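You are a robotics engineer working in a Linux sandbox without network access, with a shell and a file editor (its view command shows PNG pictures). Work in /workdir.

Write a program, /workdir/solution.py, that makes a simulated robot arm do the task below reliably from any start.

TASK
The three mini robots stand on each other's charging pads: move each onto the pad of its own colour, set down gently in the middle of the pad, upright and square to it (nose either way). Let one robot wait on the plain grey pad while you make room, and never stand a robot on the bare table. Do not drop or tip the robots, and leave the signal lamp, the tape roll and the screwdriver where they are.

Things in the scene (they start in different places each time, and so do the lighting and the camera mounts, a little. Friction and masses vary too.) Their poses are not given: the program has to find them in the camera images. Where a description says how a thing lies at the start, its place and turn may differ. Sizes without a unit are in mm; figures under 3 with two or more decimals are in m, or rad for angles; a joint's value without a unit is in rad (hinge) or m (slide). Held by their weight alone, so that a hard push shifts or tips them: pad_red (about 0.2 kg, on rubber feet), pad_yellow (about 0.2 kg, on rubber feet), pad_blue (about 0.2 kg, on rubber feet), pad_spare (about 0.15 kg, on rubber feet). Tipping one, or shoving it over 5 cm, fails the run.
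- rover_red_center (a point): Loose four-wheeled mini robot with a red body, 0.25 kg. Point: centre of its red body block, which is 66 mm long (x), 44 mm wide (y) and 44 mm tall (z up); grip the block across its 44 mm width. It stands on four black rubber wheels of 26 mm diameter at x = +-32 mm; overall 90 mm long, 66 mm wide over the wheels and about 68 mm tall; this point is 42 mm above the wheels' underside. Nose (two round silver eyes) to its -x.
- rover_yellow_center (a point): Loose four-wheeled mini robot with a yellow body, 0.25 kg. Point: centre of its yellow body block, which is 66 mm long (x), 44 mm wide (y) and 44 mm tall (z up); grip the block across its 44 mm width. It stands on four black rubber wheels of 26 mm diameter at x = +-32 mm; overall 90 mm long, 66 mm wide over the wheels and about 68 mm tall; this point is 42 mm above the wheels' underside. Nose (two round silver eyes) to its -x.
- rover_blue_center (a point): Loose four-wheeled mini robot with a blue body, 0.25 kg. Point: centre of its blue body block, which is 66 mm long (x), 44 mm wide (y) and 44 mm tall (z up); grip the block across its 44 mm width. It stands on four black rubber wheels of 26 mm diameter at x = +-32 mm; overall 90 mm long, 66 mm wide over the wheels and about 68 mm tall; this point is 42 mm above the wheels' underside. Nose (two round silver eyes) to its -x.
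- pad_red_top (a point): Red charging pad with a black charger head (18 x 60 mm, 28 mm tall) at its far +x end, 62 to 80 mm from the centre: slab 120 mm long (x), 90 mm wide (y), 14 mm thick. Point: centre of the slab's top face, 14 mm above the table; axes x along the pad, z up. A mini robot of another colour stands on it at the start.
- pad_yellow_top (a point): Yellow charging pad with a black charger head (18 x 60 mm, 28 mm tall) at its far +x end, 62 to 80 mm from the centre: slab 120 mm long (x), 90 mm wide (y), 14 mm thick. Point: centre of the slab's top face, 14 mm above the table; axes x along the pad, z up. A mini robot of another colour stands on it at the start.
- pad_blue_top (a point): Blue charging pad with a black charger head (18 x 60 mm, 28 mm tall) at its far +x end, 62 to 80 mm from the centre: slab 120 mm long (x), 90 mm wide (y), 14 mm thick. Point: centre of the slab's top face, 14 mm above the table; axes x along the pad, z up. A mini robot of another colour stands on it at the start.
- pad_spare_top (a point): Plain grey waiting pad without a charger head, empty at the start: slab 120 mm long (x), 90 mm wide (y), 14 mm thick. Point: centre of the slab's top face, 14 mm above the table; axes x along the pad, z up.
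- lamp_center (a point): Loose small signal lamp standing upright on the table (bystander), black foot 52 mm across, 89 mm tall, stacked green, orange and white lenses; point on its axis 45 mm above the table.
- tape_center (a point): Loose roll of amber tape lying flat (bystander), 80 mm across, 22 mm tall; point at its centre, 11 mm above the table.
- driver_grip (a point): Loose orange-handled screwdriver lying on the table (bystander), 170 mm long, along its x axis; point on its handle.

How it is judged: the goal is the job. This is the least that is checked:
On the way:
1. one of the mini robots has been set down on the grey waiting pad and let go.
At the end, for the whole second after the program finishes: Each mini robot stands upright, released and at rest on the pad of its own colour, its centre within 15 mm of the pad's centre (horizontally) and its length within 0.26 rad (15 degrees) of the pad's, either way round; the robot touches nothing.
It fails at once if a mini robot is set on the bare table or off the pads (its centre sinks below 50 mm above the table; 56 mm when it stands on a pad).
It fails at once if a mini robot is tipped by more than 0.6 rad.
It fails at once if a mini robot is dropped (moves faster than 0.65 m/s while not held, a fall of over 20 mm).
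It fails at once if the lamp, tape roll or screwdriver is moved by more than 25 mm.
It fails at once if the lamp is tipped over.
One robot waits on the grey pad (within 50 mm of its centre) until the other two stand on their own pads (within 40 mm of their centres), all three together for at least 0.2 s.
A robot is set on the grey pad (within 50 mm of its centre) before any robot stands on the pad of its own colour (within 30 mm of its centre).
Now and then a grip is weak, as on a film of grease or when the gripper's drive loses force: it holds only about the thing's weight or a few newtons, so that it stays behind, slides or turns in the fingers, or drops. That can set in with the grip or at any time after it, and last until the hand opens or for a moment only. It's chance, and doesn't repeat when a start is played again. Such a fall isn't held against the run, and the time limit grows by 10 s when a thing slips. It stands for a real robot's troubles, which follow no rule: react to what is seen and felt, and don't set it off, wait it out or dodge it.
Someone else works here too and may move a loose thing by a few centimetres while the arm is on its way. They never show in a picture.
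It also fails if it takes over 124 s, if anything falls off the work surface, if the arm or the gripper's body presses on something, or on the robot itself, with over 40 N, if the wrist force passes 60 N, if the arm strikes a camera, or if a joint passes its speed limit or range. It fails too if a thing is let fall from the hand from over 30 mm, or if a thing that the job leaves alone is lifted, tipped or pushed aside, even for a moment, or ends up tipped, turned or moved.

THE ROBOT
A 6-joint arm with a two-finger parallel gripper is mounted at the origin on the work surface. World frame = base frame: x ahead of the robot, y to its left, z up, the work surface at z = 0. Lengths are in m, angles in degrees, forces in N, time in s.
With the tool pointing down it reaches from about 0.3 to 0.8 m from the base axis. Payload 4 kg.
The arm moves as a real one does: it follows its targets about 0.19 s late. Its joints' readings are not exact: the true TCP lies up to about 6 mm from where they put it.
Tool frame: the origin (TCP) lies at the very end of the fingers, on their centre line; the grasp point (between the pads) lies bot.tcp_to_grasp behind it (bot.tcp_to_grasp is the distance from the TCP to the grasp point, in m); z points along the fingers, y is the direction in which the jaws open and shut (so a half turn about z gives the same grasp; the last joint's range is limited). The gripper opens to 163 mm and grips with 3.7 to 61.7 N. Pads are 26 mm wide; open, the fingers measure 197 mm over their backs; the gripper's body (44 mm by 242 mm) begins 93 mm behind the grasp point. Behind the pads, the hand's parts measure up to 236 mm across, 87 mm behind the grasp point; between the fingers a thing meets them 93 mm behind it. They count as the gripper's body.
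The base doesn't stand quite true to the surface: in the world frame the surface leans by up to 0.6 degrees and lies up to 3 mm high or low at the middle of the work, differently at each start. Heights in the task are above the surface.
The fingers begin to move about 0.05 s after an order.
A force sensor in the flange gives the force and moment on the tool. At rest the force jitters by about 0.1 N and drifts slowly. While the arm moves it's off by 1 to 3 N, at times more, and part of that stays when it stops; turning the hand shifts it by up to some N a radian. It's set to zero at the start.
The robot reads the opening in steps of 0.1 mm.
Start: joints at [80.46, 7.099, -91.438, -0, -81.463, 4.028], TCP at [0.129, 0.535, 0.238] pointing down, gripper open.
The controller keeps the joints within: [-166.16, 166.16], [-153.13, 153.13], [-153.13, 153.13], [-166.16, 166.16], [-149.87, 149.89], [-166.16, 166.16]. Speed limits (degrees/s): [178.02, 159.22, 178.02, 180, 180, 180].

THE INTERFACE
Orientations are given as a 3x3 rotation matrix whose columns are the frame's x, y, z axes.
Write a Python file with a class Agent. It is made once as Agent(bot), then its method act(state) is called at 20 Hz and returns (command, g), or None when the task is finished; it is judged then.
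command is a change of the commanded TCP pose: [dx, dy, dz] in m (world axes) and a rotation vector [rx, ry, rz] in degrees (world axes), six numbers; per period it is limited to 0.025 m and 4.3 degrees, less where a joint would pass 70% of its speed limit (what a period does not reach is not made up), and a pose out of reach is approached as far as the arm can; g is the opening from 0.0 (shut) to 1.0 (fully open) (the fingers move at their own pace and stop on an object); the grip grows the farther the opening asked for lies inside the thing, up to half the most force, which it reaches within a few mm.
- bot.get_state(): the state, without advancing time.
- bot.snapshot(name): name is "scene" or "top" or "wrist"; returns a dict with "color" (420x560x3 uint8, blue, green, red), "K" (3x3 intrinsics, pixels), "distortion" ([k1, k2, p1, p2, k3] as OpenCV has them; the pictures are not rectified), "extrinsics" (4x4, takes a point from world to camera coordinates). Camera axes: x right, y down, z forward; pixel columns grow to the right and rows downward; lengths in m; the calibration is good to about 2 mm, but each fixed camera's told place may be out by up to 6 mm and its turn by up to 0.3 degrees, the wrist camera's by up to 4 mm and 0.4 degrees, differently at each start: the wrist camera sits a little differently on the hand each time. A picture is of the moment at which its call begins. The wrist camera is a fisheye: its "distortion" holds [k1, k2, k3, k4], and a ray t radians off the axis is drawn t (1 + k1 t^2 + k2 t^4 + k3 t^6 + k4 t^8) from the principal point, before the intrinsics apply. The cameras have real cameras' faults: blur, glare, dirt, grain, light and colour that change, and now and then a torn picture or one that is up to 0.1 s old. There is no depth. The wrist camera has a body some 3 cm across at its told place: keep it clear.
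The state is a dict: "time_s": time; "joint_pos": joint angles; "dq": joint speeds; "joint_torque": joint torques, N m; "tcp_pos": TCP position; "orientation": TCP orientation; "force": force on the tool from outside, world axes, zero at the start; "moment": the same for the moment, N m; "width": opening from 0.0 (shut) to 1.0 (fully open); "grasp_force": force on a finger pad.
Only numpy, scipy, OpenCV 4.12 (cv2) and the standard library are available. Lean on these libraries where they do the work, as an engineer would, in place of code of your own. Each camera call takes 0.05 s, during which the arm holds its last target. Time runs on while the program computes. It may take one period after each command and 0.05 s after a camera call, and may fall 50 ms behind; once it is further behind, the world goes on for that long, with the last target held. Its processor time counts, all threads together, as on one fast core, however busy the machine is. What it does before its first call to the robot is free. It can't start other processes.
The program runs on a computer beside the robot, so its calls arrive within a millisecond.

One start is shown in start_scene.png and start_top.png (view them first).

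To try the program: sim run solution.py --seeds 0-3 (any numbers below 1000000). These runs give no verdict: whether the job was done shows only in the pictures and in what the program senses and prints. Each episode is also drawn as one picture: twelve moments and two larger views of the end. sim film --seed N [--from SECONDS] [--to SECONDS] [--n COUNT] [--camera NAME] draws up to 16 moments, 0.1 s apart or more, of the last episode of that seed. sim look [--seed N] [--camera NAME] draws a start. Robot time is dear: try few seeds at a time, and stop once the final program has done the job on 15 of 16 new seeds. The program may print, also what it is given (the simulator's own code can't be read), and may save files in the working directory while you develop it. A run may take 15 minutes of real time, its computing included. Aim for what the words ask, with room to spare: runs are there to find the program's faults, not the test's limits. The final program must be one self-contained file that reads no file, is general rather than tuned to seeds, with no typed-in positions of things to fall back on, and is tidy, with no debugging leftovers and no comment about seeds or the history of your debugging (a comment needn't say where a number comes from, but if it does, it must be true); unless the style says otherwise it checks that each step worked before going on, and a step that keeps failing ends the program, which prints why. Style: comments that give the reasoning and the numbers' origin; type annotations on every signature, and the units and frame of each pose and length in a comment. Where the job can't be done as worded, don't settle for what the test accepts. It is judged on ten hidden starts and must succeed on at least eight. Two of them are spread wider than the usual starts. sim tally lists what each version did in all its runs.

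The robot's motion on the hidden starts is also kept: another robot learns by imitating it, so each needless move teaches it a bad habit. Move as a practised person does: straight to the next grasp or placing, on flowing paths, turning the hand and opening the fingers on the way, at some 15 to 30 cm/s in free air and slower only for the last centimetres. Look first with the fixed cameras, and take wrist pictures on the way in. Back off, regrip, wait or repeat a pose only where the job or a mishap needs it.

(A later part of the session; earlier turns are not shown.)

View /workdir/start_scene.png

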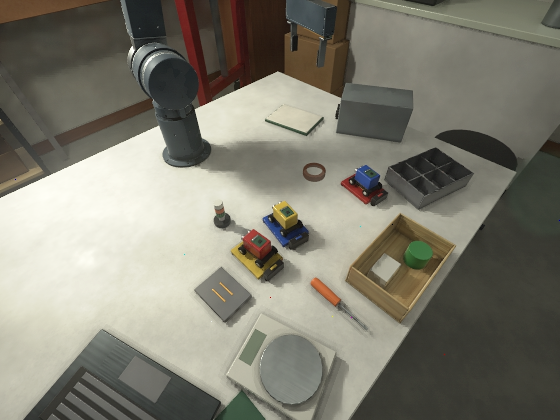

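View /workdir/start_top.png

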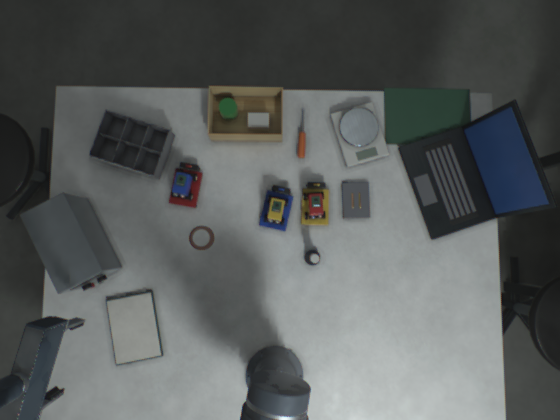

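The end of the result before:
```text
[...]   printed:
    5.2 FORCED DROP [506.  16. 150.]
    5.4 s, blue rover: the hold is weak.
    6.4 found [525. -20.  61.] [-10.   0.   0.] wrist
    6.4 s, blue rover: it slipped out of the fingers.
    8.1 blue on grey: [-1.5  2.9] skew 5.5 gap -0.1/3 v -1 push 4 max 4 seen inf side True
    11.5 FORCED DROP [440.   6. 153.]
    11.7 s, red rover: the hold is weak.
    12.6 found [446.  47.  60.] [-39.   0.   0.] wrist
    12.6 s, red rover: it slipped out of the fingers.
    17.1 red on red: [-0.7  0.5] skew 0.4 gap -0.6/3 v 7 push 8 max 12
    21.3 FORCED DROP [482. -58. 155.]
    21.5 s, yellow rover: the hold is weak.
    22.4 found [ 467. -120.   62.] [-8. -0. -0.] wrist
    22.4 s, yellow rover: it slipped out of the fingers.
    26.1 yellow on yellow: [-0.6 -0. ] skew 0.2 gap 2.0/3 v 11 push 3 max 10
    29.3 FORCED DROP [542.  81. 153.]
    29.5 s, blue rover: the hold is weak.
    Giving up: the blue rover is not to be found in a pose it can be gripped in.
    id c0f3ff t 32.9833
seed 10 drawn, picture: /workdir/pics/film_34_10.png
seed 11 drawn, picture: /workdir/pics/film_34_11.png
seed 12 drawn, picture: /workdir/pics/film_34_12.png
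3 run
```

```bash
cd /workdir; python3 an.py 518e1d i 7.5 15; cp m.png m1.png; python3 an.py c0f3ff i 29.3 33; cp m.png m2.png;  python3 an.py dd3738 i 7.8 17; python3 an.py dd3738 m 7.5 21 | grep rover
```

View /workdir/m1.png

View /workdir/m2.png

View /workdir/m.png

```text
 7.86 wrist tcp [542.9 278.3 152.4] rover blue   [546.9 251.5  55.3] [14.8  0.   0. ] MISS
 8.14 wrist tcp [542.8 278.5 152.4] rover blue   [557.4 265.8  33.1] [144.9   8.5  97.3] 
 8.29 wrist tcp [543.6 277.3 151.8] rover blue   [557.4 265.5  34.2] [144.8   7.9  98.1] 
 8.44 wrist tcp [550.8 271.8 147.2] rover blue   [555.1 263.8  33.8] [146.9   7.7 102.1] 
 8.59 wrist tcp [557.3 265.4 134.2] rover blue   [552.6 261.5  35.1] [147.3   5.9 110.2] 
 8.74 wrist tcp [558.3 263.7 113.1] rover blue   [557.5 267.4  43.5] [139.5  -9.1  99.1] 
 8.89 wrist tcp [556.3 261.8  91.7] rover blue   [555.1 263.8  33.8] [146.9   7.7 102.1] MISS
 9.04 wrist tcp [555.4 261.   78.9] rover blue   [557.7 266.6  46.5] [142.3  -8.6  92.5] 
 9.19 wrist tcp [555.5 261.2  74. ] rover blue   [557.8 267.1  48.9] [140.  -10.8  94.1] 
 9.34 wrist tcp [554.3 263.6  77.3] rover blue   [558.5 268.6  50. ] [144.1  -9.3  92.8] 
 9.49 wrist tcp [554.4 268.8  85.9] rover blue   [558.2 268.1  50. ] [140.1 -11.8  92.9] 
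 9.64 wrist tcp [556.2 269.6  85.2] rover blue   [558.2 268.1  50. ] [140.1 -11.8  92.9] MISS
 9.79 wrist tcp [556.9 269.3  68.6] rover blue   [558.2 268.1  50. ] [140.1 -11.8  92.9] MISS
 9.94 wrist tcp [555.5 268.8  51.1] rover blue   [558.2 268.1  50. ] [140.1 -11.8  92.9] MISS
10.09 wrist tcp [555.1 268.6  47. ] rover blue   [558.2 268.1  50. ] [140.1 -11.8  92.9] MISS
10.24 wrist tcp [555.8 268.8  47.6] rover blue   [558.2 268.1  50. ] [140.1 -11.8  92.9] MISS
10.39 wrist tcp [556.1 268.6  47.7] rover blue   [558.2 268.1  50. ] [140.1 -11.8  92.9] MISS
10.54 wrist tcp [556.1 268.4  47.2] rover blue   [558.2 268.1  50. ] [140.1 -11.8  92.9] MISS
10.69 wrist tcp [555.9 268.2  46.5] rover blue   [558.2 268.1  50. ] [140.1 -11.8  92.9] MISS
10.84 wrist tcp [555.9 268.2  46.3] rover blue   [558.2 268.1  50. ] [140.1 -11.8  92.9] MISS
10.99 wrist tcp [555.9 268.2  46.3] rover blue   [558.2 268.1  50. ] [140.1 -11.8  92.9] MISS
11.09 wrist tcp [555.9 268.2  46.3] rover blue   [558.2 268.1  55.3] [140.1   0.    0. ] MISS
12.48 wrist tcp [555.7 268.3 130.6] rover blue   [558.2 268.1  55.3] [140.1   0.    0. ] MISS
12.93 scene tcp [555.8 268.2 132.9] rover blue   [558.2 268.1  55.3] [140.1   0.    0. ] MISS
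13.12 wrist tcp [555.9 268.2 133.1] rover blue   [567.  275.1  44.6] [51.4 74.   3.5] MISS
13.27 wrist tcp [560.7 269.2 130.4] rover blue   [567.  275.1  44.6] [51.4 74.   3.5] MISS
13.42 wrist tcp [567.  271.  112.9] rover blue   [567.  275.1  44.6] [51.4 74.   3.5] MISS
13.57 wrist tcp [567.4 272.  100.2] rover blue   [567.  275.1  44.6] [51.4 74.   3.5] MISS
13.72 wrist tcp [568.1 272.7  92.7] rover blue   [567.  275.1  44.6] [51.4 74.   3.5] MISS
13.87 wrist tcp [568.1 273.7  87.2] rover blue   [567.  275.1  44.6] [51.4 74.   3.5] MISS
14.02 wrist tcp [567.5 274.5  85.1] rover blue   [567.  275.1  44.6] [51.4 74.   3.5] MISS
14.17 wrist tcp [566.9 274.7  84.3] rover blue   [567.  275.1  44.6] [51.4 74.   3.5] MISS
14.32 wrist tcp [566.8 274.9  84.6] rover blue   [567.  275.1  44.6] [51.4 74.   3.5] MISS
14.47 wrist tcp [566.8 275.   84.9] rover blue   [567.  275.1  44.6] [51.4 74.   3.5] MISS
14.57 wrist tcp [566.8 274.9  84.9] rover blue   [567.  275.1  55.3] [51.4  0.   0. ] MISS
15.54 wrist tcp [566.8 275.  131.3] rover blue   [567.  275.1  55.3] [51.4  0.   0. ] MISS
15.82 wrist tcp [566.5 274.8 132.5] rover blue   [557.  265.5  45.9] [-44.   12.8 -94.7] 
15.97 wrist tcp [563.9 274.4 133.4] rover blue   [557.3 265.8  46.4] [-43.3  13.2 -93.5] 
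16.12 wrist tcp [558.4 271.4 120.5] rover blue   [558.1 267.   49.4] [-44.9  13.7 -95.9] 
16.27 wrist tcp [556.7 268.6  93.3] rover blue   [558.5 267.   50.2] [-42.8  12.4 -95.6] 
16.42 wrist tcp [555.2 267.5  67.6] rover blue   [558.4 267.5  50.2] [-44.5  13.8 -93.4] 
16.57 wrist tcp [555.5 268.2  51.8] rover blue   [558.4 266.4  49.6] [-43.8  13.2 -93.1] 
16.72 wrist tcp [555.9 266.7  44.3] rover blue   [559.1 265.7  49.1] [-39.8  11.2 -91.7] 
17.07 wrist tcp [555.5 268.2  43.8] rover blue H [-4.   0.3 -2.6] [-42.4  10.9 -93.8] 
17.32 wrist tcp [556.2 267.4  45.5] rover blue H [-3.8  0.1 -2.8] [-42.7  11.1 -93.3] 
17.62 wrist tcp [555.4 266.6  92.4] rover blue H [-5.1 -0.7 -1.4] [-43.8  13.1 -94.3] 
17.92 wrist tcp [551.6 266.7 140.4] rover blue H [-4.3 -1.1 -2.4] [-40.5  15.1 -88.1] 
18.22 wrist tcp [539.5 284.4 158.4] rover blue H [-4.2 -1.2 -3. ] [-31.2  19.8 -73.9] 
18.52 wrist tcp [537.9 288.4 159.4] rover blue H [-4.5 -1.2 -1.8] [-20.5  20.8 -57.2] 
18.82 wrist tcp [539.5 290.2 158.4] rover blue H [-4.1 -1.2 -2.7] [-10.3  19.2 -42.6] 
19.12 wrist tcp [542.2 293.9 140.4] rover blue H [-4.1 -1.2 -1.6] [  0.4  15.9 -26.3] 
19.42 wrist tcp [542.  293.5 103.7] rover blue H [-4.1 -1.2 -1.2] [  8.7   9.9 -12.8] 
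19.72 wrist tcp [544.9 292.1  84. ] rover blue H [-4.1 -1.3 -1.3] [13.8  2.6 -2.9] 
20.72 wrist tcp [542.1 292.6  57.8] rover blue   [543.9 287.8  56. ] [12.3  0.  -0. ] 
20.82 wrist tcp [542.1 292.6  57.8] rover red   [570.4 160.6  55.3] [17. -0.  0.] MISS
20.97 wrist tcp [542.1 292.7  59.8] rover red   [570.4 160.6  55.3] [17. -0.  0.] MISS
```

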